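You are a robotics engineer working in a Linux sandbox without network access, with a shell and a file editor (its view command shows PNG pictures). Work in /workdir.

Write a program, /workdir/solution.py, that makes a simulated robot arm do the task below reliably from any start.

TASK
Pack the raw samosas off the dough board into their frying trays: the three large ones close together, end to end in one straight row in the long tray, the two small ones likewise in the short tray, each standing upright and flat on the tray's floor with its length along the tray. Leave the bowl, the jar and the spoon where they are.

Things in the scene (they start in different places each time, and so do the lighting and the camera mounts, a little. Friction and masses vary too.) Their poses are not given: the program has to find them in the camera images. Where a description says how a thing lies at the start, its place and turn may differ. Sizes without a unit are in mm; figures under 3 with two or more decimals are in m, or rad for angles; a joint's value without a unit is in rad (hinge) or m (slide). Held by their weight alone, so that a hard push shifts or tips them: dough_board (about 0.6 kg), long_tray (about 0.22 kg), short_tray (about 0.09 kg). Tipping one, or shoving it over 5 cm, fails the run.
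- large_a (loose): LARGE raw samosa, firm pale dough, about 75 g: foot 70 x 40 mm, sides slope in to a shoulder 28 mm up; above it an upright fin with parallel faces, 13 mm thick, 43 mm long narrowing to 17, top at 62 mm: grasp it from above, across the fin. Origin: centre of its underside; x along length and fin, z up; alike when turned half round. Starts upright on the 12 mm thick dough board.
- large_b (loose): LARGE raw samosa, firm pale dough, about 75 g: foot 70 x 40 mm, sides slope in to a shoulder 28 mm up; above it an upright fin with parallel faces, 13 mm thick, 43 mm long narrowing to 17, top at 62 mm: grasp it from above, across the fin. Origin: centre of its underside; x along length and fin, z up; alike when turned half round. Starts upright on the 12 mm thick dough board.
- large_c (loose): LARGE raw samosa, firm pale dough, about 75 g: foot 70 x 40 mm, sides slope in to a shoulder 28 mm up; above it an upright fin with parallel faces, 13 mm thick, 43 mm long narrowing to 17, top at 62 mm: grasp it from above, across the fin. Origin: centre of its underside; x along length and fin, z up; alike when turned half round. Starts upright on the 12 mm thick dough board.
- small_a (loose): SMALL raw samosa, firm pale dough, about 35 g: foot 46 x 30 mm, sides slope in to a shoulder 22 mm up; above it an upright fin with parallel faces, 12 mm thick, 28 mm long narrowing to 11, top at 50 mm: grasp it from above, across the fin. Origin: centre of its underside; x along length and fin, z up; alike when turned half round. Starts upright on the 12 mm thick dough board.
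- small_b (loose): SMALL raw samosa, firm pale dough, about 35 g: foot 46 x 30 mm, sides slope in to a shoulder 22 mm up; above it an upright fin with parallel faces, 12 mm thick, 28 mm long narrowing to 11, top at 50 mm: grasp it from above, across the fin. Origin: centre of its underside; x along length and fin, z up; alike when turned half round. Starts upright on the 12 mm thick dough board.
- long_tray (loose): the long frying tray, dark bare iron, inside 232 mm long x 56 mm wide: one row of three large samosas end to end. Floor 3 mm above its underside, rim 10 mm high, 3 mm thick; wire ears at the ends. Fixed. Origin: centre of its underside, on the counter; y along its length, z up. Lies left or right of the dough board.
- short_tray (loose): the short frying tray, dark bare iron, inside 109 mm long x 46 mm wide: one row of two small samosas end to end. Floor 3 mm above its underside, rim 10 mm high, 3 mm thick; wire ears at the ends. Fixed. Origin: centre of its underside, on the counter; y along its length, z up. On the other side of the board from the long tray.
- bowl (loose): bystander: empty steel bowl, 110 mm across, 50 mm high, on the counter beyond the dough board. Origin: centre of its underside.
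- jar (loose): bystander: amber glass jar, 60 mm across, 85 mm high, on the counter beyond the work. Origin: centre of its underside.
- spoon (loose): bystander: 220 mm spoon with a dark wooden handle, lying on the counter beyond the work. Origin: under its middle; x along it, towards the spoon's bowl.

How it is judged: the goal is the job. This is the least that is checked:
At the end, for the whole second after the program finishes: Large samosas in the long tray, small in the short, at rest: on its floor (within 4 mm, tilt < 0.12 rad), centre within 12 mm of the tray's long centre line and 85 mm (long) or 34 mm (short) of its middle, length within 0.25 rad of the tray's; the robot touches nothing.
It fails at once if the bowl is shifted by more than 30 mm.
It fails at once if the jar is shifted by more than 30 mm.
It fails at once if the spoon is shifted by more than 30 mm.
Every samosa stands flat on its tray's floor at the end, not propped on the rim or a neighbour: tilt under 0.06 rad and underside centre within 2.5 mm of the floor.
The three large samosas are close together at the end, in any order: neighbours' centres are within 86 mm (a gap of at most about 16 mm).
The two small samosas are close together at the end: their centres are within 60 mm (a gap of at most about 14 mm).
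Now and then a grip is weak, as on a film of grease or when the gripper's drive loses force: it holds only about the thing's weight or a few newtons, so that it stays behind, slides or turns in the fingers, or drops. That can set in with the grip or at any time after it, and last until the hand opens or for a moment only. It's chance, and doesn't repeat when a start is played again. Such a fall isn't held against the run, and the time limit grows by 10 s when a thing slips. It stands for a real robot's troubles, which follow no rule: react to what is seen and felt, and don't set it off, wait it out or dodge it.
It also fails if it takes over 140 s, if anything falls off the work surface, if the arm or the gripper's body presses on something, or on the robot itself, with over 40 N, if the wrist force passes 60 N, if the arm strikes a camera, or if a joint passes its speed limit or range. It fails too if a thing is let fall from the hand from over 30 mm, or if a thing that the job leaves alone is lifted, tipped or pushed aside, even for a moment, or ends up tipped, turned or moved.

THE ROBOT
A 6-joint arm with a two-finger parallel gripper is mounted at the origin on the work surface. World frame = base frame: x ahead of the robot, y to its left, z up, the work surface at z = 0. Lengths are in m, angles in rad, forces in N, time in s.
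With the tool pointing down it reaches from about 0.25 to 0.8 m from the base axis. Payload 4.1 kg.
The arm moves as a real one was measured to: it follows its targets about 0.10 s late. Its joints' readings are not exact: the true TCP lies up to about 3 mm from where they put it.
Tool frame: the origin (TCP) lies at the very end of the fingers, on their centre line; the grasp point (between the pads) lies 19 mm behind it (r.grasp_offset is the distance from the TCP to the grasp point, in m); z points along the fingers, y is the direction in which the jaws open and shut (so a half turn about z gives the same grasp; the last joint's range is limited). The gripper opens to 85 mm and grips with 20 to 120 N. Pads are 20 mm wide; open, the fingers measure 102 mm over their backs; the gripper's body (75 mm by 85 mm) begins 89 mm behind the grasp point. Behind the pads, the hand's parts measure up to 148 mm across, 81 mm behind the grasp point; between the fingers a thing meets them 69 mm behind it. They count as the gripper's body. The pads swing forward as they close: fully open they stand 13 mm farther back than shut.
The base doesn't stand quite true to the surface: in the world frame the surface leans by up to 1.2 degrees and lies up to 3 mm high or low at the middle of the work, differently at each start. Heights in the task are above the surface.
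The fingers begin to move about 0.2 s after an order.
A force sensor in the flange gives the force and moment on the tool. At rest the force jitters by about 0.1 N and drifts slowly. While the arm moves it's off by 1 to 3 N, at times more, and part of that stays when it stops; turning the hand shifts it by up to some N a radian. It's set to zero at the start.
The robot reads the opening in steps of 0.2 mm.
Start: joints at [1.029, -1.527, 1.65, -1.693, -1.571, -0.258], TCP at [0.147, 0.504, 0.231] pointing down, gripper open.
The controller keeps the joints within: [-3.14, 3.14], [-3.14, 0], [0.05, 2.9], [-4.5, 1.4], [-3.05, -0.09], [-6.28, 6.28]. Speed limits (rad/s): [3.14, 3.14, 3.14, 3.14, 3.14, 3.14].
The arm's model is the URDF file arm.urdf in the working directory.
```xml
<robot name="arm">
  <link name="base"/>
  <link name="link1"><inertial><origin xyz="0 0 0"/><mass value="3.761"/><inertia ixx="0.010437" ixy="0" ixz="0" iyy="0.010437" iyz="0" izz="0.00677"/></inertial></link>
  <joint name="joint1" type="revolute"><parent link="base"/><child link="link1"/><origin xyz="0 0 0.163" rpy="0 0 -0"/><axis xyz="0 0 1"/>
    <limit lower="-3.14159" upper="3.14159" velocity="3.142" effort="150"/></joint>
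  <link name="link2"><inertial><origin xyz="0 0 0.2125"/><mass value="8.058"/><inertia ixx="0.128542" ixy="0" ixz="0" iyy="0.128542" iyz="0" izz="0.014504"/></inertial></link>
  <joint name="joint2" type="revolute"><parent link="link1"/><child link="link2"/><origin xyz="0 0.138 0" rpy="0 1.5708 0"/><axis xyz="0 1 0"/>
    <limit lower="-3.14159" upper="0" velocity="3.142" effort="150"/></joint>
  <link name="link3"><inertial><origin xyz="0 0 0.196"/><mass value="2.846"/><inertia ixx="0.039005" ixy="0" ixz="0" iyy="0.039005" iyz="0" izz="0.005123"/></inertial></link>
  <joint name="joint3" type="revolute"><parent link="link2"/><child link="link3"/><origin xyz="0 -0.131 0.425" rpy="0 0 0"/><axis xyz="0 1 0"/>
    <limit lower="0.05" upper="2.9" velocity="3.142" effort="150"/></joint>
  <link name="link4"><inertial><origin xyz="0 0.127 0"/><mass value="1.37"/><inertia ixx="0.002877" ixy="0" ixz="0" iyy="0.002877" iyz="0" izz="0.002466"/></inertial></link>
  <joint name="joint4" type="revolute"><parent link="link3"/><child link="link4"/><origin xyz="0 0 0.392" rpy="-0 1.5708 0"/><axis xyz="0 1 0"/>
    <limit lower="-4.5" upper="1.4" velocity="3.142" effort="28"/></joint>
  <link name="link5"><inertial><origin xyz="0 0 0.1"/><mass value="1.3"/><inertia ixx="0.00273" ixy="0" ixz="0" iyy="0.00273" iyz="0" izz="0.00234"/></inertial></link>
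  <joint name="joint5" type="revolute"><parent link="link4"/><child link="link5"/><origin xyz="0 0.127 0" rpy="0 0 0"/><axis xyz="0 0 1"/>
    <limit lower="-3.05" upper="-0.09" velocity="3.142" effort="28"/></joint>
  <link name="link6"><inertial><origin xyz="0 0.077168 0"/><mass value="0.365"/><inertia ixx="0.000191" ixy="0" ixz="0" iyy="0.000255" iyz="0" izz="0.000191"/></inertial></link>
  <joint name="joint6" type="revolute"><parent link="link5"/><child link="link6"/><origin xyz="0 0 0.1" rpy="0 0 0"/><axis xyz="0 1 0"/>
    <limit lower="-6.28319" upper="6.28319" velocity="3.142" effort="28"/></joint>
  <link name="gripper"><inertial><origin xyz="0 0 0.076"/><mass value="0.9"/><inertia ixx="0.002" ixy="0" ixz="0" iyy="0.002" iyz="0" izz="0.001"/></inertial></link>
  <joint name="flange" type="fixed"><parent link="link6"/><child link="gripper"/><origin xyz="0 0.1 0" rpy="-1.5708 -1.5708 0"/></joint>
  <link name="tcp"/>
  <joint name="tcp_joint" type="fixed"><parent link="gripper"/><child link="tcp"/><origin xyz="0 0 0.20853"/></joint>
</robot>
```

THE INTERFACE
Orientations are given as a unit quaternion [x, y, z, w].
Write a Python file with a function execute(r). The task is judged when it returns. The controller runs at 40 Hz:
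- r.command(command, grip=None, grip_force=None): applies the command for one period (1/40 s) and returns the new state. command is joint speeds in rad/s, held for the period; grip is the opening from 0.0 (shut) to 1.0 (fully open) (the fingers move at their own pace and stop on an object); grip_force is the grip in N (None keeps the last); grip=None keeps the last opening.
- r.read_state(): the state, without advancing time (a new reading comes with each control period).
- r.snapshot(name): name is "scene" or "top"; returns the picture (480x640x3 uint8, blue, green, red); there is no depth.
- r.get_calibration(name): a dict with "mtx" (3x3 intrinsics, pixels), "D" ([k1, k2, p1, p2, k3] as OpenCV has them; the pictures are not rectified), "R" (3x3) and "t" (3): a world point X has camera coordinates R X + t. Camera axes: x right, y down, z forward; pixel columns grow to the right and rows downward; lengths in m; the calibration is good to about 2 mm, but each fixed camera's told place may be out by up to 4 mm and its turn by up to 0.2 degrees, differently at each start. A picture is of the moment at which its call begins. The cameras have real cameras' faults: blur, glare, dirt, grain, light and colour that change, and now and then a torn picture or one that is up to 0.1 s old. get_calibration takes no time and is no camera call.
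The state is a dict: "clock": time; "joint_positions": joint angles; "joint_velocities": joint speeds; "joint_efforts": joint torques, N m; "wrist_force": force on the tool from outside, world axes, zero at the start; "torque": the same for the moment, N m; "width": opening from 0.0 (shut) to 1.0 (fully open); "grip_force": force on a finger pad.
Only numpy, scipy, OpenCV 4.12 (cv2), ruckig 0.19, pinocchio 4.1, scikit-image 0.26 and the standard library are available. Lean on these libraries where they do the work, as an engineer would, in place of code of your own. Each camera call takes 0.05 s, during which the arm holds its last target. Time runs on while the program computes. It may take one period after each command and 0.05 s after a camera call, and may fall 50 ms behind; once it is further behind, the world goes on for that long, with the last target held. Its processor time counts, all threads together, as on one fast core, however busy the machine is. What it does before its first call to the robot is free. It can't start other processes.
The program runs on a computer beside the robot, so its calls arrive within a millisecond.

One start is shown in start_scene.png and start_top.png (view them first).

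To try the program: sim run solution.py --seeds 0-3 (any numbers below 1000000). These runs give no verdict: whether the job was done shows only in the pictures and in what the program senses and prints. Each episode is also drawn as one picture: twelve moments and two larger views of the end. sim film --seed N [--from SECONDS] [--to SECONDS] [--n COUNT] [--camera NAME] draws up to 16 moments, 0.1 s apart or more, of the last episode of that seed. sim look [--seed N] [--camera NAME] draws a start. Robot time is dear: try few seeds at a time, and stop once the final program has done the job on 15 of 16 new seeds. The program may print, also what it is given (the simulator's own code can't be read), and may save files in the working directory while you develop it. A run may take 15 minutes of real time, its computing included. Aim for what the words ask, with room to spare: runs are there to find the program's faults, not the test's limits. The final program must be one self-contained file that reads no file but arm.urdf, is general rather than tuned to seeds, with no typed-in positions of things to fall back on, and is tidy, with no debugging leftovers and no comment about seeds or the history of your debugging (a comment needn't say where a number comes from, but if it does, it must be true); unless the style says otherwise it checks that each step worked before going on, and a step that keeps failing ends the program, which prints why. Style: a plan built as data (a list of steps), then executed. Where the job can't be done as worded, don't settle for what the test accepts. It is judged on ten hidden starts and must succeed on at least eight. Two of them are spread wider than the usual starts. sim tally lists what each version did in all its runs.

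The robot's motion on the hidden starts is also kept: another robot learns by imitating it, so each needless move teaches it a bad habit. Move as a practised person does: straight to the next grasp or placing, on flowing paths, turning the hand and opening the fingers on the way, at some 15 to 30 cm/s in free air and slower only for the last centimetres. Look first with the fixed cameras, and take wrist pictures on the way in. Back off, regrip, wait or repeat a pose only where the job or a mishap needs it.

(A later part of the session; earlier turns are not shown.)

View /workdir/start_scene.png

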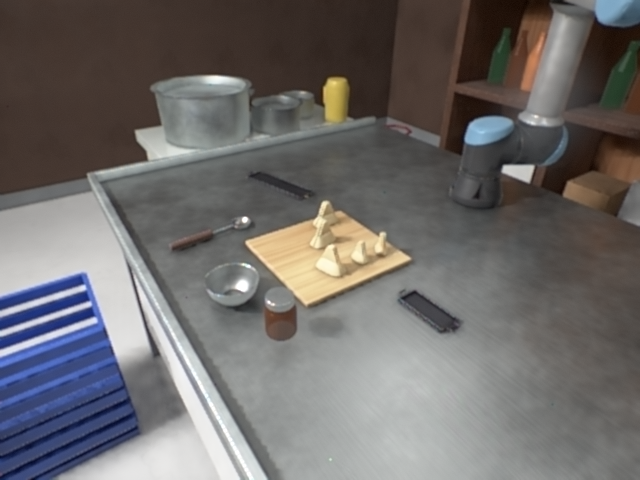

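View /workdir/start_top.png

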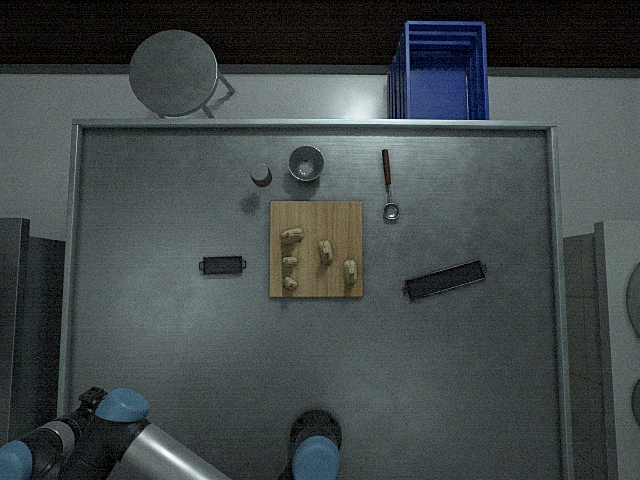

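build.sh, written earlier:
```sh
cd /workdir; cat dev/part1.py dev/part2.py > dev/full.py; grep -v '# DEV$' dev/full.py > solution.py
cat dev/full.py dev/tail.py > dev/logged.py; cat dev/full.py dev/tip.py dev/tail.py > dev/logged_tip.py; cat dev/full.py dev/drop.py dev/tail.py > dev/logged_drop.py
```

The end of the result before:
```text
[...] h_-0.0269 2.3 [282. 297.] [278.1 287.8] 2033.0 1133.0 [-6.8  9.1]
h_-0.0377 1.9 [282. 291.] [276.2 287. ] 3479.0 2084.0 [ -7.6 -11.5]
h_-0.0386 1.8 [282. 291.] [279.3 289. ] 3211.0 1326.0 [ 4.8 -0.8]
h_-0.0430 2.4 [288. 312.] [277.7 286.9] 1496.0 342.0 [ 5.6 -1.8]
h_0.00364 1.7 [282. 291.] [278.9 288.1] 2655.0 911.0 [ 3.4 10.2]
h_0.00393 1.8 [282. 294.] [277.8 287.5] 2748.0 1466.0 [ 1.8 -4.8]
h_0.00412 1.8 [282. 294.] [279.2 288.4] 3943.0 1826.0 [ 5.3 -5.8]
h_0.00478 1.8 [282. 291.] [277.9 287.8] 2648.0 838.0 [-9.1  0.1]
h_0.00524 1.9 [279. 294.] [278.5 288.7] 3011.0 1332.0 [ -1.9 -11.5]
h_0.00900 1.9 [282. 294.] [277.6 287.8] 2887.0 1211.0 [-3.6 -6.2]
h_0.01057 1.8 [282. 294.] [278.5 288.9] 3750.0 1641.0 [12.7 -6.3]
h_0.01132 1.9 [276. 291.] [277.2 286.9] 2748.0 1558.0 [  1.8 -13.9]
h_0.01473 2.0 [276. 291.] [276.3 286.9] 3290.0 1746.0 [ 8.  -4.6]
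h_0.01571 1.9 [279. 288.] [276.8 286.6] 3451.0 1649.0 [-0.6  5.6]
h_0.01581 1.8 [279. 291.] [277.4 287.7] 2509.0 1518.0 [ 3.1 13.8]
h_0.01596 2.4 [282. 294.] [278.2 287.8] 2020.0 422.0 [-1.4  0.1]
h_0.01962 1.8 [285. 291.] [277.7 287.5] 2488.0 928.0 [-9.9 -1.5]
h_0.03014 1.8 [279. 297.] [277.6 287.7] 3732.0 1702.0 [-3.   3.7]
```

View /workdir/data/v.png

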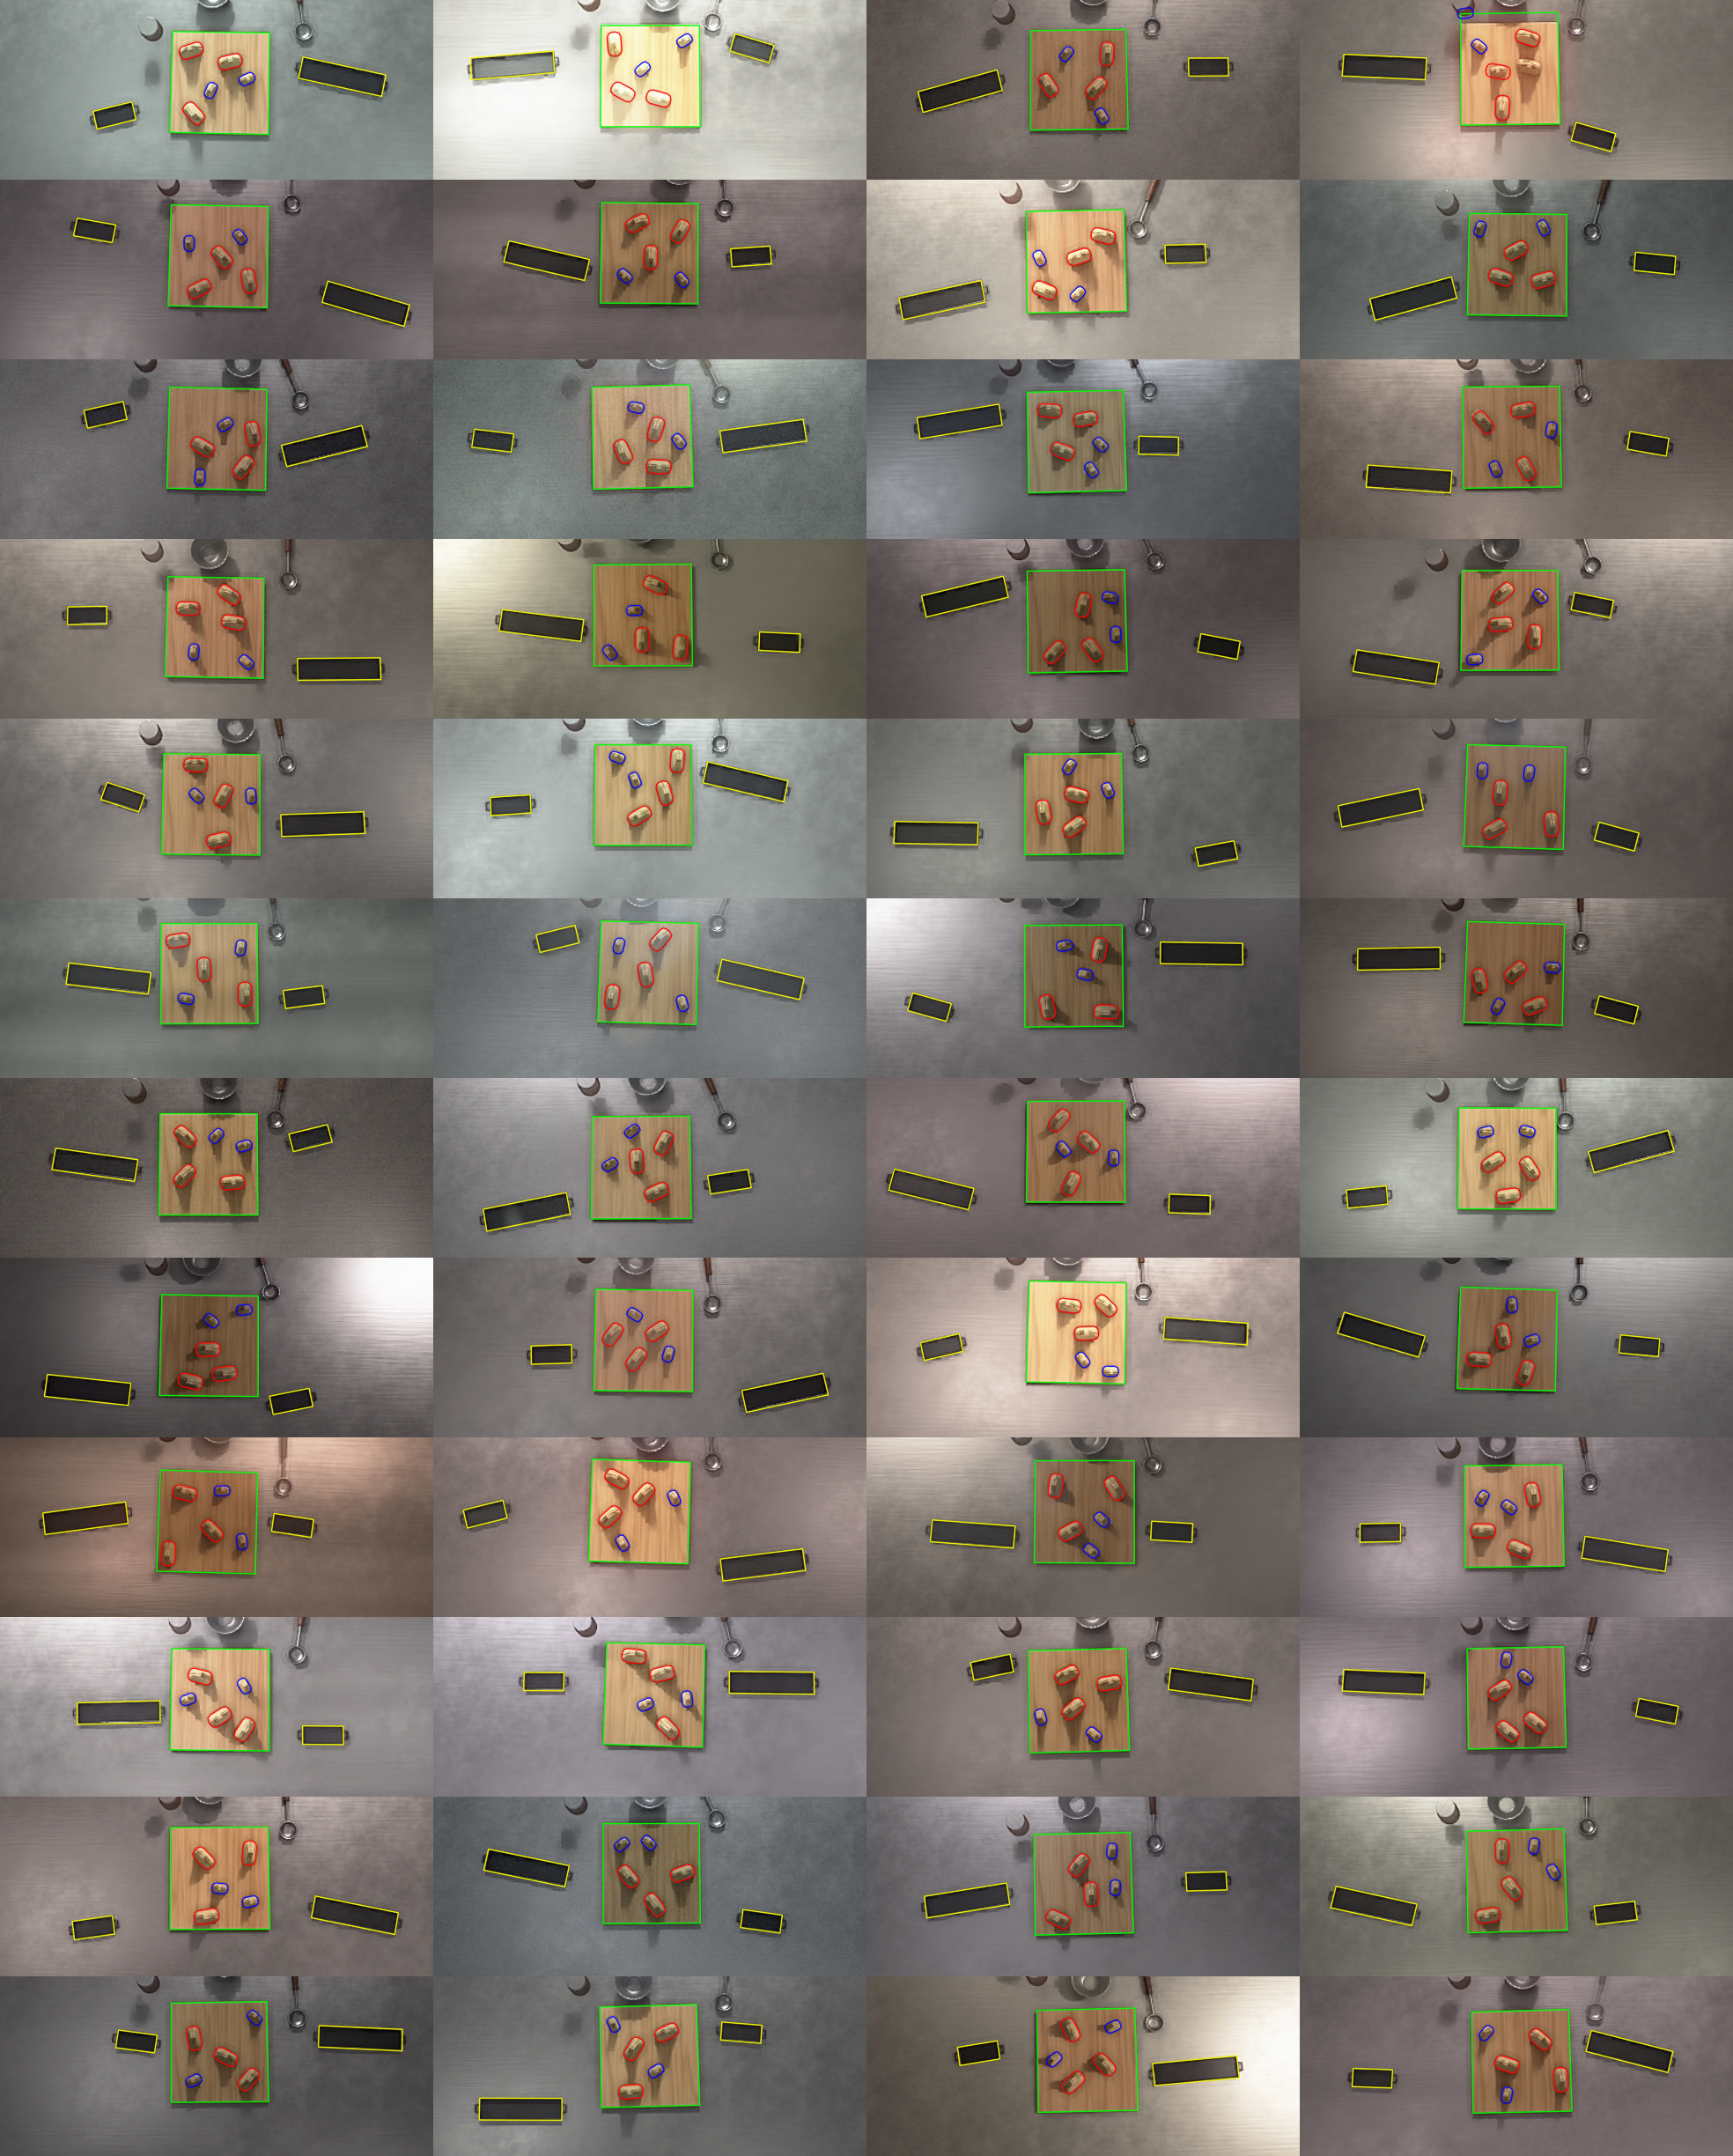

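```bash
cd /workdir && cat dev/part1.py
```

```bash
cd /workdir && cat dev/t13.py; cat dev/build.sh; sim tally
```

```text
"""Packs five samosas from the dough board into their two frying trays.

Both fixed cameras are read by fitting drawn models of the things to their pictures. The job is then
planned as a list of steps. Each samosa is set down by touch and looked at where it stands, which also
teaches the program the small offset between the cameras and the arm. After a mishap it looks again
and plans afresh.
"""
import itertools
from collections import Counter
from dataclasses import dataclass, field

import cv2
import numpy as np
import pinocchio as pin
import ruckig
from scipy.optimize import least_squares, linear_sum_assignment

cv2.setNumThreads(1)

MM = 1e-3
UP = np.array([0.0, 0.0, 1.0])
BOARD_THICKNESS = 12 * MM
TRAY_FLOOR, TRAY_RIM, TRAY_WALL = 3 * MM, 10 * MM, 3 * MM
WORK_AREA = ((0.25, 0.80), (-0.65, 0.65))  # x and y ranges that are searched for things
BYSTANDER_HEIGHT = 85 * MM  # the jar, the tallest of the things beyond the board
END_ALLOWANCE = 1.5 * MM  # more room is left to a tray's ends than between the samosas


class Failure(Exception):
    """The job cannot go on."""


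class Mishap(Exception):
    """A step went wrong in a way that calls for a new look and a new plan."""


# ---------------------------------------------------------------- shapes

def turn(yaw):
    c, s = np.cos(yaw), np.sin(yaw)
    return np.array([[c, -s, 0.0], [s, c, 0.0], [0.0, 0.0, 1.0]])


def heading(yaw):
    return np.array([np.cos(yaw), np.sin(yaw)])


def half_turns(angle):
    """The angle brought into +-pi/2 by half turns."""
    return (angle + np.pi / 2) % np.pi - np.pi / 2


def outline(length, width, z, radius=0.0):
    """Anticlockwise corners of a level rectangle, rounded if a radius is given."""
    arc = np.linspace(0, np.pi / 2, 3) if radius else [0.0]
    return np.array([[sx * (length / 2 - radius) + radius * np.cos(a + k * np.pi / 2),
                      sy * (width / 2 - radius) + radius * np.sin(a + k * np.pi / 2), z]
                     for k, (sx, sy) in enumerate([(1, 1), (-1, 1), (-1, -1), (1, -1)]) for a in arc])


class Shape:
    """A mesh of convex pieces, each lofted between a lower and an upper outline."""

    def __init__(self, *pieces):
        self.points = np.vstack([ring for piece in pieces for ring in piece])
        self.faces, self.pieces, first = [], [], 0
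        for lower, _ in pieces:
            n = len(lower)
            low, high = first + np.arange(n), first + n + np.arange(n)
            self.faces += [np.array([low[i - 1], low[i], high[i], high[i - 1]]) for i in range(n)]
            self.faces += [high, low[::-1]]
            self.pieces.append(slice(first, first + 2 * n))
            first += 2 * n
        polygons = [self.points[face] for face in self.faces]
        self.centres = np.array([p.mean(0) for p in polygons])
        normals = np.array([np.cross(p, np.roll(p, -1, 0)).sum(0) for p in polygons])
        self.normals = normals / np.linalg.norm(normals, axis=1, keepdims=True)


class Kind:
    """One size of samosa and its tray; the sizes are given in mm."""

    def __init__(self, name, count, foot, shoulder, fin, top, tray):
        self.name, self.count = name, count
        self.length, self.width = np.array(foot) * MM
        self.shoulder, self.top = shoulder * MM, top * MM
        self.fin_length, self.fin_tip, self.fin_thickness = np.array(fin) * MM
        self.tray_length, self.tray_width = np.array(tray) * MM
        trim, fin = 1.5 * MM, self.fin_thickness - 1.5 * MM  # drawing widens a shape by a part of a pixel
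        sole, hem = (outline(self.length - trim, self.width - trim, z, 0.35 * self.width) for z in (0.0, 5 * MM))
        neck, tip = outline(self.fin_length, fin, self.shoulder), outline(self.fin_tip - 2 * trim, fin, self.top)
        self.shape = Shape((sole, hem), (hem, outline(self.fin_length, fin + MM, self.shoulder, 5 * MM)), (neck, tip))
        self.lying_roll = np.pi / 2 + np.arctan2(self.width - self.fin_thickness, 2 * (self.top - 5 * MM))


LARGE = Kind("large", 3, foot=(70, 40), shoulder=28, fin=(43, 17, 13), top=62, tray=(232, 56))
SMALL = Kind("small", 2, foot=(46, 30), shoulder=22, fin=(28, 11, 12), top=50, tray=(109, 46))
KINDS = (LARGE, SMALL)


# ---------------------------------------------------------------- cameras and model fitting

class Camera:
    def __init__(self, mtx, D, R, t):
        self.mtx, self.D, self.R, self.t = (np.asarray(a, float) for a in (mtx, D, R, t))
        self.centre = -self.R.T @ self.t

    def moved(self, shift, rotation):
        R = self.R @ cv2.Rodrigues(np.asarray(rotation))[0]
        return Camera(self.mtx, self.D, R, -R @ (self.centre + shift))

    def project(self, points):
        """Pixels of world points of any array shape (cv2.projectPoints is too slow for the fits)."""
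        p = points @ self.R.T + self.t
        x, y = p[..., 0] / p[..., 2], p[..., 1] / p[..., 2]
        k1, k2, p1, p2, k3 = self.D
        rr = x * x + y * y
        gain = 1 + rr * (k1 + rr * (k2 + rr * k3)) + 2 * (p1 * y + p2 * x)
        return np.stack([x * gain + p2 * rr, y * gain + p1 * rr], -1) * self.mtx.diagonal()[:2] + self.mtx[:2, 2]

    def locate(self, pixels, z):
        """The points at heights z that are seen at the pixels."""
        rays = cv2.undistortPoints(np.asarray(pixels, float).reshape(-1, 1, 2), self.mtx, self.D)[:, 0]
        rays = np.column_stack([rays, np.ones(len(rays))]) @ self.R
        return self.centre + rays * ((z - self.centre[2]) / rays[:, 2])[:, None]


class Canvas:
    """A window of a camera's picture into which models are drawn, finer than its pixels."""
    FINE = 4

    def __init__(self, camera, points, margin):
        uv = camera.project(points)
        self.camera = camera
        self.corner = np.clip(np.floor(uv.min(0) - margin), 0, [632, 472]).astype(int)
        self.size = np.clip(np.ceil(uv.max(0) + margin), self.corner + 8, [640, 480]).astype(int) - self.corner

    def crop(self, picture):
        (u, v), (w, h) = self.corner, self.size
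        return picture[v:v + h, u:u + w]

    def _fine(self, points):
        uv = (self.camera.project(points) - self.corner + 0.5) * self.FINE - 0.5
        return np.round(np.clip(uv, -1e4, 1e4) * 16).astype(np.int32)

    def _coarse(self, sheet):
        return cv2.resize(sheet, tuple(self.size), interpolation=cv2.INTER_AREA).astype(np.float32) / 255

    def cover(self, *hulls):
        """How much of each pixel the convex hulls of the point sets cover."""
        sheet = np.zeros(self.size[::-1] * self.FINE, np.uint8)
        for points in hulls:
            cv2.fillConvexPoly(sheet, cv2.convexHull(self._fine(points)), 255, shift=4)
        return self._coarse(sheet)

    def shade(self, shape, R, p):
        """Four layers: the cover, and the cover weighted by each part of the surface normal."""
        sheet = np.zeros((*self.size[::-1] * self.FINE, 4), np.uint8)
        uv, normals = self._fine(shape.points @ R.T + p), shape.normals @ R.T
        rays = self.camera.centre - p - shape.centres @ R.T
        facing, colours = (rays * normals).sum(1) > 0, (127.5 + 127 * normals).tolist()
        for i in np.argsort(-(rays ** 2).sum(1)):
            if facing[i]:
                cv2.fillConvexPoly(sheet, uv[shape.faces[i]], [255] + colours[i], shift=4)
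        return self._coarse(sheet)


def blur(image, sigma):
    return cv2.GaussianBlur(image, (0, 0), sigma)


def grown(cover, pixels):
    disc = cv2.getStructuringElement(cv2.MORPH_ELLIPSE, (2 * pixels + 1,) * 2)
    return cv2.dilate((cover > 0.3).astype(np.uint8), disc) > 0


class Patch:
    """Pixels to be explained as a mix of drawn layers. The colour of each layer is found by
    regression, so nothing depends on the lighting; draw(parameters) gives the layers."""

    def __init__(self, canvas, picture, mask, draw, trust=1.0):
        self.mask, self.draw, self.trust = mask, draw, trust
        self.pixels = blur(canvas.crop(picture), 0.5)[mask].astype(float)
        v, u = np.nonzero(mask)
        u, v = u / canvas.size[0] - 0.5, v / canvas.size[1] - 0.5
        self.backdrop = np.column_stack([np.ones(len(u)), u, v, u * u, u * v, v * v])
        self.weights = np.ones(len(u))

    def layers(self, x):
        sharp = self.draw(x)
        return np.hstack([blur(sharp, 0.8)[self.mask], blur(sharp, 1.8)[self.mask]])

    def explain(self, layers):
        """Robust regression; gives the whitened residuals and colours, and the log of the misfit."""
        A = np.hstack([layers, self.backdrop])
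        for _ in range(2):
            weighted = A.T * self.weights
            solver = np.linalg.inv(weighted @ A + 1e-3 * np.eye(A.shape[1])) @ weighted
            colours = solver @ self.pixels
            residual = self.pixels - A @ colours
            spread = (residual.T * self.weights) @ residual / self.weights.sum() + 0.3 * np.eye(3)
            whiten = np.linalg.inv(np.linalg.cholesky(spread)).T
            self.weights = 1 / (1 + ((residual @ whiten) ** 2).sum(1) / 12)
        return residual @ whiten, colours[:layers.shape[1]] @ whiten, A, solver, np.linalg.slogdet(spread)[1]

    def misfit(self, x):
        self.weights[:] = 1
        return len(self.pixels) * self.explain(self.layers(x))[-1]

    def linearise(self, x, steps):
        layers = self.layers(x)
        residual, colours, A, solver, _ = self.explain(layers)
        root = np.sqrt(self.trust * self.weights)[:, None]
        slopes = [(self.layers(x + step) - self.layers(x - step)) @ colours / 2 for step in np.diag(steps)]
        J = np.column_stack([((s - A @ (solver @ s)) * root).ravel() for s in slopes])
        return J.T @ J, J.T @ (residual * root).ravel()


def fit(patches, start, steps, rounds=6):
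    """Gauss-Newton fit of the patches' shared parameters; gives them and their covariance."""
    x, steps = np.array(start, float), np.array(steps, float)
    for _ in range(rounds):
        terms = [patch.linearise(x, steps) for patch in patches]
        H = sum(h for h, _ in terms) + 0.2 * np.eye(len(x))
        move = np.clip(np.linalg.solve(H, sum(g for _, g in terms)), -4, 4)
        x += move * steps
        if np.abs(move).max() < 0.12:
            break
    return x, 16 * np.linalg.inv(H) * np.outer(steps, steps)  # neighbouring pixels' errors are not independent


def placed(points, x):
    return points @ turn(x[2]).T + [x[0], x[1], 0.0]


def local(points, x):
    """The points' (along, across) in the frame of something at (x, y, yaw)."""
    return (points[..., :2] - x[:2]) @ turn(x[2])[:2, :2]


def within(points, x, size):
    return (np.abs(local(points, x)) < np.asarray(size) / 2).all(-1)


def plan_view(camera, picture, z, cell):
    """The picture laid out on the level plane z over the work area; rows run along x."""
    (x0, x1), (y0, y1) = WORK_AREA
    grid = np.stack(np.meshgrid(np.arange(x0, x1, cell), np.arange(y0, y1, cell), [z], indexing="ij"), -1)[:, :, 0]
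    return cv2.remap(picture, camera.project(grid).astype(np.float32), None, cv2.INTER_LINEAR,
                     borderMode=cv2.BORDER_REPLICATE), grid


# ---------------------------------------------------------------- board and trays

def board_corners(x, z=BOARD_THICKNESS):
    return placed(outline(x[3], x[4], z), x)


def spot_board(camera, picture):
    """Rough (x, y, yaw, length, width) of the board: the largest wood-coloured region."""
    view, grid = plan_view(camera, blur(picture, 1.0), BOARD_THICKNESS, 3 * MM)
    warmth = (view[..., 2] - view[..., 0]) / (view.sum(2) + 30)
    warmth -= np.median(warmth)
    wood = (warmth > 0.4 * np.percentile(warmth, 96)).astype(np.uint8)
    wood = cv2.morphologyEx(wood, cv2.MORPH_OPEN, np.ones((11, 11), np.uint8))
    _, labels, stats, _ = cv2.connectedComponentsWithStats(wood)
    region = grid[labels == 1 + np.argmax(stats[1:, cv2.CC_STAT_AREA])][:, :2]
    centre, size, angle = cv2.minAreaRect(region.astype(np.float32))
    return np.array([*centre, np.radians(angle), *size])


def fit_board(camera, picture, x, free=5):
    """Refines the first `free` of the board's parameters on its edges in one picture."""
    for band in (7, 4):
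        canvas = Canvas(camera, board_corners(x), band + 4)
        v, u = np.indices(canvas.size[::-1], np.float32) / canvas.size.max() - 0.5

        def draw(head):
            both = np.r_[head, x[free:]]
            top, bottom = board_corners(both), board_corners(both, 0.0)
            face = canvas.cover(top)
            seen = [i for i in range(4) if np.cross(top[i] - top[i - 1], UP) @ (camera.centre - top[i]) > 0]
            return np.dstack([face, face * u, face * v]
                             + [canvas.cover(np.vstack([top[[i - 1, i]], bottom[[i - 1, i]]])) for i in seen])

        cover = canvas.cover(board_corners(x))
        patch = Patch(canvas, picture, grown(cover, band) & grown(1 - cover, band), draw)
        x = np.r_[fit([patch], x[:free], [1.5 * MM, 1.5 * MM, 0.01, 3 * MM, 3 * MM][:free], 5)[0], x[free:]]
    return x


def spot_trays(camera, picture, board, known=None):
    """Rough (x, y, yaw) of each kind's tray: dark rectangles, one on either side of the board,
    and near the `known` poses if those are given."""
    cell = 4 * MM
    view, grid = plan_view(camera, blur(np.log(picture.mean(2) + 10), 0.8), TRAY_RIM / 2, cell)
    slope = np.array(np.gradient(blur(view, 0.8)))
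    slope /= np.linalg.norm(slope, axis=0) + 0.03  # faint edges under glare count nearly as much as strong ones
    slope[:, within(grid, board, board[3:] + 16 * MM)] = 0
    slope = np.pad(slope, ((0, 0), (40, 40), (40, 40)))
    rows, columns = view.shape
    beside = (grid[..., 1] - board[1]) / (min(board[3:]) / 2)
    best = {}
    for yaw in np.arange(0, np.pi, np.pi / 60):
        axes = turn(yaw)[:2, :2].T.astype(np.float32)
        along, across = np.tensordot(axes, slope, 1)
        for kind in KINDS:
            def edge(layer, a, b):
                spots = np.round(np.column_stack(np.broadcast_arrays(a, b)) @ axes / cell).astype(int) + 40
                return sum(layer[i:i + rows, j:j + columns] for i, j in spots) / len(spots)

            a, b = kind.tray_length / 2 + TRAY_WALL, kind.tray_width / 2 + TRAY_WALL
            run = np.linspace(-0.85, 0.85, 8)
            edges = [edge(across, a * run, b), -edge(across, a * run, -b),
                     edge(along, a, b * run[[0, 3, 4, 7]]), -edge(along, -a, b * run[[0, 3, 4, 7]])]
            score = np.mean(edges, 0) + 0.3 * np.min(edges, 0)
            if known:
                score[~within(grid, known[kind], (0.12, 0.12))] = -np.inf
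            for side in (1, -1):
                allowed = np.where(side * beside > 1, score, -np.inf)
                i = np.unravel_index(np.argmax(allowed), allowed.shape)
                best[kind, side] = max(best.get((kind, side), (-np.inf,)), (allowed[i], *grid[i][:2], yaw))
    side = max((1, -1), key=lambda s: best[LARGE, s][0] + best[SMALL, -s][0])
    return {LARGE: np.array(best[LARGE, side][1:]), SMALL: np.array(best[SMALL, -side][1:])}
< truncated lines 325-645 >
...s of the board."""
        canvas = Canvas(self.cameras[0], board_corners(self.board), 0)
        bare = ~grown(canvas.cover(*(s.points for s in samosas)), 1)
        bare &= ~grown(1 - canvas.cover(self.on_counter(board_corners(self.board))), 2)
        grey = canvas.crop(picture).mean(2)
        dark = np.log(cv2.medianBlur(grey.astype(np.uint8), 31) + 5.0) - np.log(grey + 5.0)

        def score(slant):
            cover = canvas.cover(*self.shadows(samosas, slant))[bare]
            return cover @ dark[bare] / np.sqrt(cover.sum() + 20)

        slant = max((1.1 * heading(a) for a in np.arange(12) * np.pi / 6), key=score)
        for step in (0.3, 0.2, 0.1):
            slant = max([slant] + [slant + step * heading(a) for a in np.arange(6) * np.pi / 3], key=score)
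        return slant

    def _find_samosas(self, view):
        """The five samosas standing on the board."""
        columns = [k for k, kind in enumerate(KINDS) for _ in range(kind.count)]
        area = self.board - [0, 0, 0, 24 * MM, 24 * MM]
        sites = []  # each the best evidence, the samosa that gives it, and the options
        for options in self._candidates([np.log(p + 10) for p in view.pictures], area, [(k, False) for k in KINDS]):
            sure = [samosa for gain, samosa, _ in sites if gain > CLEAR_EVIDENCE]
            if len(sure) >= len(columns) + 1 or len(sites) >= (7 if len(sure) == len(columns) else 24):
                break
            if all(apart(options[1], samosa) for samosa in sure):
                options = [self.refine(view, option, sure, rounds=2)[0] for option in options]
                gains = self.evidence(view, options, sure)
                sites.append((gains.max(), options[np.argmax(gains)], options))
        chosen = []
        for _, samosa, options in sorted(sites, key=lambda site: -site[0]):
            if len(chosen) < len(columns) and all(apart(samosa, other) for other, _ in chosen):
                chosen.append((samosa, options))
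        if len(chosen) < len(columns):
            raise Failure("too few samosas are seen on the board")
        samosas, sites = map(list, zip(*chosen))
        self.slant, gains = self._find_slant(view.pictures[0], samosas), []
        for i, options in enumerate(sites):
            others = samosas[:i] + samosas[i + 1:]
            options[:] = [self.refine(view, option, others, rounds=3)[0] for option in options]
            gains.append(self.evidence(view, options, others))
            if gains[-1].max() < 1.5 * CLEAR_EVIDENCE:
                options[:] = [self.polish(view, option, others) for option in options]
                gains[-1] = self.evidence(view, options, others)
            samosas[i] = options[np.argmax(gains[-1])]
        gains = np.array(gains)[:, columns]
        rows, picks = linear_sum_assignment(gains, maximize=True)
        self.dbg = len(sites), gains[rows, picks].round(), (gains[rows, picks] - gains[rows, np.where(picks < 3, 4, 0)]).round()  # DEV
        if gains[rows, picks].min() < CLEAR_EVIDENCE / 3:
            raise Failure("not all five samosas can be made out on the board")
        return [sites[i][columns[j]] for i, j in zip(rows, picks)]

    def _changes(self, view):
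        """For each camera, the log ratio of its picture to the first one with the samosas painted out."""
        samosas, images = self.originals, []
        for camera, before, now in zip(self.cameras, self.first_view.pictures, view.pictures):
            canvas = Canvas(camera, self.board[None, :3] * [1, 1, 0], 640)
            holes = grown(canvas.cover(*(s.points for s in samosas), *self.shadows(samosas, self.slant)), 3)
            bare = cv2.inpaint(before.astype(np.uint8), holes.astype(np.uint8), 3, cv2.INPAINT_TELEA)
            change = np.log(now + 10) - np.log(np.where(holes[..., None], bare, before) + 10)
            change -= np.median(change[::4, ::4], (0, 1))
            change[grown(canvas.cover(*view.robot), 2)] = 0
            images.append(change)
        return images

    def search(self, view, kind, xy, others, reach):
        """The best guess at a samosa that came to rest within `reach` of xy, and the evidence for it."""
        area = np.array([*xy[:2], 0.0, 2 * reach, 2 * reach])
        best = None, -np.inf
        sites = self._candidates(self._changes(view), area, [(kind, False), (kind, True)])
        free = ([o for o in options if all(apart(o, other, 24 * MM) for other in others)] for options in sites)
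        for options in itertools.islice(filter(None, free), 7):
            options = [self.refine(view, option, others, rounds=4)[0] for option in options]
            gains = self.evidence(view, options, others)
            if gains.max() > best[1]:
                best = options[np.argmax(gains)], gains.max()
        return best

    def _find_again(self, view, samosa, guess, others):
        """A samosa that is not plainly where it was: upright, on its side or propped up, near or far."""
        evidence = self.evidence(view, [guess], others)[0]
        if evidence < 2 * CLEAR_EVIDENCE:
            for reach in (0.09, 0.2):
                found, gain = self.search(view, samosa.kind, samosa.middle, others, reach)
                if found is not None:
                    if not apart(found, guess):
                        evidence, gain = self.evidence(view, [guess, found], others)
                    if gain > evidence:
                        guess, evidence = found, gain
                if evidence > CLEAR_EVIDENCE or not samosa.astray:
                    break
        if evidence < 2 * CLEAR_EVIDENCE or guess.tilt > FALLEN:  # on its side it is a triangle, easily mistaken
            lying = [self.resting(guess.kind, guess.middle, guess.pose[2] + k * np.pi / 5, True) for k in range(10)]
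            guess = self.polish(view, self.best_of(view, [guess] + lying, others), others)
        tipped = guess
        for _ in range(2):
            tipped = self.refine(view, tipped, others, free=6, rounds=8)[0]
        evidence, gain = self.evidence(view, [guess, tipped], others)
        print("   again", guess.pose.round(3), tipped.pose.round(3), round(evidence), round(gain))  # DEV
        if max(evidence, gain) < CLEAR_EVIDENCE / 3:
            raise Failure(f"a {samosa.kind.name} samosa cannot be found")
        return tipped if gain > 1.25 * evidence else guess

    def hidden_share(self, view, points):
        """How much of the points' hull the robot hides from the top camera."""
        canvas = Canvas(self.cameras[0], points, 1)
        return canvas.cover(*view.robot)[canvas.cover(points) > 0.5].mean()

    def _follow_trays(self, view):
        """Finds out whether a tray has been nudged; what stands in it has then moved with it."""
        spotted = spot_trays(self.cameras[0], view.pictures[0], self.board, self.trays)
        for kind, x in self.trays.items():
            if self.hidden_share(view, tray_hull(kind, x)) > 0.15:
                continue
            spotted[kind][2] = x[2] + half_turns(spotted[kind][2] - x[2])
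            camera = self.cameras[0].moved(-self.level(x) * UP, np.zeros(3))
            hidden = [points - self.level(x) * UP for points in view.robot + [s.points for s in self.samosas]]
            seen = fit_tray(camera, view.pictures[0], kind, spotted[kind], hidden)
            print("   tray", kind.name, (local(seen, x) / MM).round(1), round(seen[2] - x[2], 3))  # DEV
            if np.abs(tray_ends(kind, seen) - tray_ends(kind, x)).max() > 3 * MM:
                for samosa in self.row(kind).values():
                    samosa.pose[:2] = placed(np.r_[local(samosa.pose, x), 0.0], seen)[:2]
                    samosa.pose[2] += seen[2] - x[2]
                self.trays[kind] = seen

    def survey(self, view):
        """Brings the trays' and the samosas' poses up to date; gives the covariance of each samosa that was seen."""
        self._follow_trays(view)
        covariances = {}
        for samosa in sorted(self.samosas, key=lambda s: s.astray):
            others = [s for s in self.others(samosa) if not s.astray]
            before = self.resting(samosa.kind, samosa.middle, samosa.pose[2]) if samosa.astray else samosa
            seen, covariance = self.refine(view, before, others)
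            if not samosa.astray and covariance[0, 0] > (5 * MM) ** 2:
                continue  # hidden from both cameras
            moved = apart(seen, samosa, 6 * MM) or abs(seen.pose[2] - samosa.pose[2]) > 0.2
            evidence = self.evidence(view, [seen], others)[0]
            if not (samosa.astray or moved or self.hidden_share(view, samosa.points) < 0.3):
                continue  # the scene camera alone cannot better what is known
            if samosa.astray or moved or evidence < 0.7 * CLEAR_EVIDENCE:
                seen, covariance = self.refine(view, self._find_again(view, samosa, seen, others), others)
                if apart(seen, samosa, 6 * MM):
                    samosa.slot = None
            print("   seen", samosa.kind.name, samosa.slot, samosa.astray, (local(seen.pose, self.trays[samosa.kind]) / MM).round(1), "was", (local(samosa.pose, self.trays[samosa.kind]) / MM).round(1), "yaw %.2f" % half_turns(seen.pose[2] - self.trays[samosa.kind][2]), seen.pose[4:].round(2), round(evidence))  # DEV
            samosa.pose, samosa.astray, covariances[samosa] = seen.pose, False, covariance
        return covariances

    # ------------------------------------------------------------ what is in the way

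    def skyline(self, points, samosas):
        """The height that anything passing over the points has to clear."""
        margin = 8 * MM
        base = self.level(points)
        height = base + BOARD_THICKNESS
        board = board_corners(self.board)
        beyond = points[..., 0] > board[:, 0].max() - 3 * margin
        beyond &= ~within(points, self.board, self.board[3:] - margin)
        height = np.where(beyond, base + BYSTANDER_HEIGHT, height)
        for samosa in samosas:
            kind, top = samosa.kind, samosa.points[:, 2].max()
            if samosa.tilt > 0.1:
                inside = np.linalg.norm(points[..., :2] - samosa.middle[:2], axis=-1) < 0.7 * kind.length + margin
                height = np.maximum(height, np.where(inside, top, -np.inf))
                continue
            foot, tip = np.array([kind.length, kind.width]) / 2, np.array([kind.fin_tip, kind.fin_thickness]) / 2
            depth = ((foot + margin - np.abs(local(points, samosa.pose))) / (foot - tip)).min(-1)
            height = np.maximum(height, top - kind.top * (1 - np.minimum(depth, 1)))
        return height

    def clearance(self, points, samosas):
        """The least height of the points above the samosas and the things beyond the board."""
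        skyline = self.skyline(points, samosas)
        tall = skyline > self.level(points) + BOARD_THICKNESS + MM
        return (points[:, 2] - skyline)[tall].min(initial=1.0)

    def free_spots(self, samosa):
        """Level places with room to stand a samosa up, on the board or on the robot's side of it, nearest first."""
        offsets = np.array(list(itertools.product(np.arange(-8, 9) * 0.04, repeat=2)))
        spots = []
        for xy in samosa.middle[:2] + offsets[np.argsort(np.linalg.norm(offsets, axis=1))]:
            around = np.vstack([outline(size, size, 0.0, size / 3) for size in (0.05, 0.12)]) + [*xy, 0.0]
            level = np.ptp(self.ground(around) - self.level(around)) < MM
            empty = all(np.linalg.norm(s.middle[:2] - xy) > 0.09 for s in self.others(samosa))
            empty &= not any(within(xy, x, (k.tray_length + 0.16, k.tray_width + 0.12)) for k, x in self.trays.items())
            hither = within(xy, self.board, self.board[3:]) or 0.35 < xy[0] < self.board[0] - 0.03
            if level and empty and hither:
                spots.append(np.r_[xy, self.ground(xy)])
        return spots

    # ------------------------------------------------------------ the rows in the trays

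    def row(self, kind):
        return {s.slot: s for s in self.samosas if s.kind is kind and s.slot is not None}

    def slot_position(self, kind, slot):
        """Where along its tray a slot's samosa belongs, if the room left between the tray's ends and the
        samosas already there is shared out evenly, and the gap that it then has to its neighbours."""
        row = {k: local(s.pose, self.trays[kind])[0] for k, s in self.row(kind).items()}
        wall = (kind.tray_length + kind.length) / 2 - END_ALLOWANCE
        row.update({-1: -wall, kind.count: wall})
        below, above = max(k for k in row if k < slot), min(k for k in row if k > slot)
        pitch = (row[above] - row[below]) / (above - below)
        return row[below] + (slot - below) * pitch, pitch - kind.length

    def rim_room(self, samosa):
        """The least room between a samosa's foot and the rim of its tray; negative if it is not inside."""
        kind = samosa.kind
        foot = local(samosa.points[kind.shape.pieces[0]], self.trays[kind])
        return (np.array([kind.tray_length, kind.tray_width]) / 2 - np.abs(foot)).min() - 0.75 * MM

    def by_tray(self, samosa):
        """Whether a samosa is in a tray or near enough to one to be in the way."""
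        return any(within(samosa.middle, x, np.array([kind.tray_length, kind.tray_width]) + samosa.kind.length)
                   for kind, x in self.trays.items())

    def judge_rows(self):
        """Gives a slot to each samosa that stands well in its row, and takes it from all others."""
        for kind in KINDS:
            tray, own = self.trays[kind], [s for s in self.samosas if s.kind is kind]
            pitch = (kind.tray_length + kind.length - 2 * END_ALLOWANCE) / (kind.count + 1)
            errors = {}
            for samosa in own:
                along, across = local(samosa.pose, tray)
                place = along / pitch + (kind.count - 1) / 2
                felt = samosa.slot is not None  # it was felt to come down on the floor, inside the rim
                stands = (samosa.tilt < 0.06 and abs(half_turns(samosa.pose[2] - tray[2])) < 0.12
                          and abs(across) < 6 * MM and self.rim_room(samosa) > (-1.5 * MM if felt else 1.5 * MM))
                samosa.slot = int(np.clip(round(place), 0, kind.count - 1)) if stands else None
                errors[samosa] = abs(place - round(place))
            while True:
                row = self.row(kind)
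                along = {k: local(s.pose, tray)[0] for k, s in row.items()}
                faults = [[row[k], row[k + 1]] for k in row
                          if k + 1 in row and not -2 * MM < along[k + 1] - along[k] - kind.length < 11 * MM]
                faults += [list(row.values()) for k in range(kind.count)
                           if k not in row and not 2.5 * MM < self.slot_position(kind, k)[1] < 9 * MM]
                if not faults:
                    break
                max(faults[0], key=errors.get).slot = None
```

```text
from rp import *
import full,time
from multiprocessing import Pool
def pics(d):
    P=[]
    for n in('top','scene'):
        a=np.array(d[n][:4],np.float32);P.append((a.sum(0)-a.min(0)-a.max(0))/2)
    return P
def one(f):
    d=pickle.load(open(f,'rb'));P=pics(d);t=time.process_time();C=[full.Camera(**d['cal'][n]) for n in('top','scene')]
    b0=full.spot_board(C[0],P[0])
    try:W=full.Workspace(C,full.View(P))
    except full.Failure as e:return f+' '+str(e)+str(b0*1e3),None
    t=time.process_time()-t;C=W.cameras[0];im=cv2.resize(P[0][170:340,120:530].astype(np.uint8),None,fx=1.2,fy=1.2)
    for pts,c in [(full.board_corners(W.board),(0,255,0))]+[(full.tray_hull(k,W.trays[k])[4:],(0,255,255)) for k in full.KINDS]+[(s.points[:12],(0,0,255) if s.kind is full.LARGE else (255,0,0)) for s in W.samosas]:
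        cv2.polylines(im,[np.int32(((C.project(pts)-[120,170]+.5)*1.2-.5)*16)],True,c,1,cv2.LINE_AA,4)
    return '%s %.1f %s %s %s %s %s'%(f[5:14],t,np.sort(b0[3:])*1e3,np.sort(W.board[3:])*1e3,W.dbg[1].min(),W.dbg[2].min(),W.plane[:2]*1e3),im
if __name__=='__main__':
    with Pool(4) as p:R=p.map(one,sorted(glob.glob('data/%s_*'%sys.argv[1])))
    print('\n'.join(r[0] for r in R));T=[r[1] for r in R if r[1] is not None];T+=[T[0]*0]*(-len(T)%4)
    cv2.imwrite('data/v.png',np.vstack([np.hstack(T[i:i+4]) for i in range(0,len(T),4)]))
cd /workdir; cat dev/part1.py dev/part2.py > dev/full.py; grep -v '# DEV$' dev/full.py > solution.py
cat dev/full.py dev/tail.py > dev/logged.py; cat dev/full.py dev/tip.py dev/tail.py > dev/logged_tip.py; cat dev/full.py dev/drop.py dev/tail.py > dev/logged_drop.py
versions 1-1: 2 runs
version 2, dev/grab.py: 22 runs, on seeds 2-23; peak wrist force 0 N, highest fall 0 mm, largest shift of a thing to be left alone 0 mm
version 3, dev/logged.py: 2 runs, on seeds 0-1; peak wrist force 18 N, highest fall 0 mm, largest shift of a thing to be left alone 0 mm
version 4, dev/logged.py: 8 runs, on seeds 2-9; peak wrist force 23 N, highest fall 0 mm, largest shift of a thing to be left alone 0 mm
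version 5, dev/logged_tip.py: 3 runs, on seeds 10-12; peak wrist force 33 N, highest fall 3 mm, largest shift of a thing to be left alone 4 mm
version 6, dev/logged_tip.py: 3 runs, on seeds 13-15; peak wrist force 19 N, highest fall 18 mm, largest shift of a thing to be left alone 0 mm
version 7, dev/logged_drop.py: 3 runs, on seeds 16-18; peak wrist force 60 N, highest fall 41 mm, largest shift of a thing to be left alone 0 mm
version 8, dev/logged_tip.py: 3 runs, on seeds 19-21; peak wrist force 64 N, highest fall 0 mm, largest shift of a thing to be left alone 0 mm
version 9, dev/logged_drop.py: 2 runs, on seeds 16,18; peak wrist force 39 N, highest fall 64 mm, largest shift of a thing to be left alone 11 mm
version 10, dev/logged_tip.py: 2 runs, on seeds 20-21; peak wrist force 43 N, highest fall 2 mm, largest shift of a thing to be left alone 0 mm
version 11, dev/logged.py: 4 runs, on seeds 3,22-24; peak wrist force 17 N, highest fall 0 mm, largest shift of a thing to be left alone 0 mm
version 12, solution.py as it stands: 16 runs, on seeds 100-115; peak wrist force 63 N, highest fall 0 mm, largest shift of a thing to be left alone 3 mm
version 13, dev/grab.py: 49 runs, on seeds 103,200-247; peak wrist force 0 N, highest fall 0 mm, largest shift of a thing to be left alone 0 mm
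```

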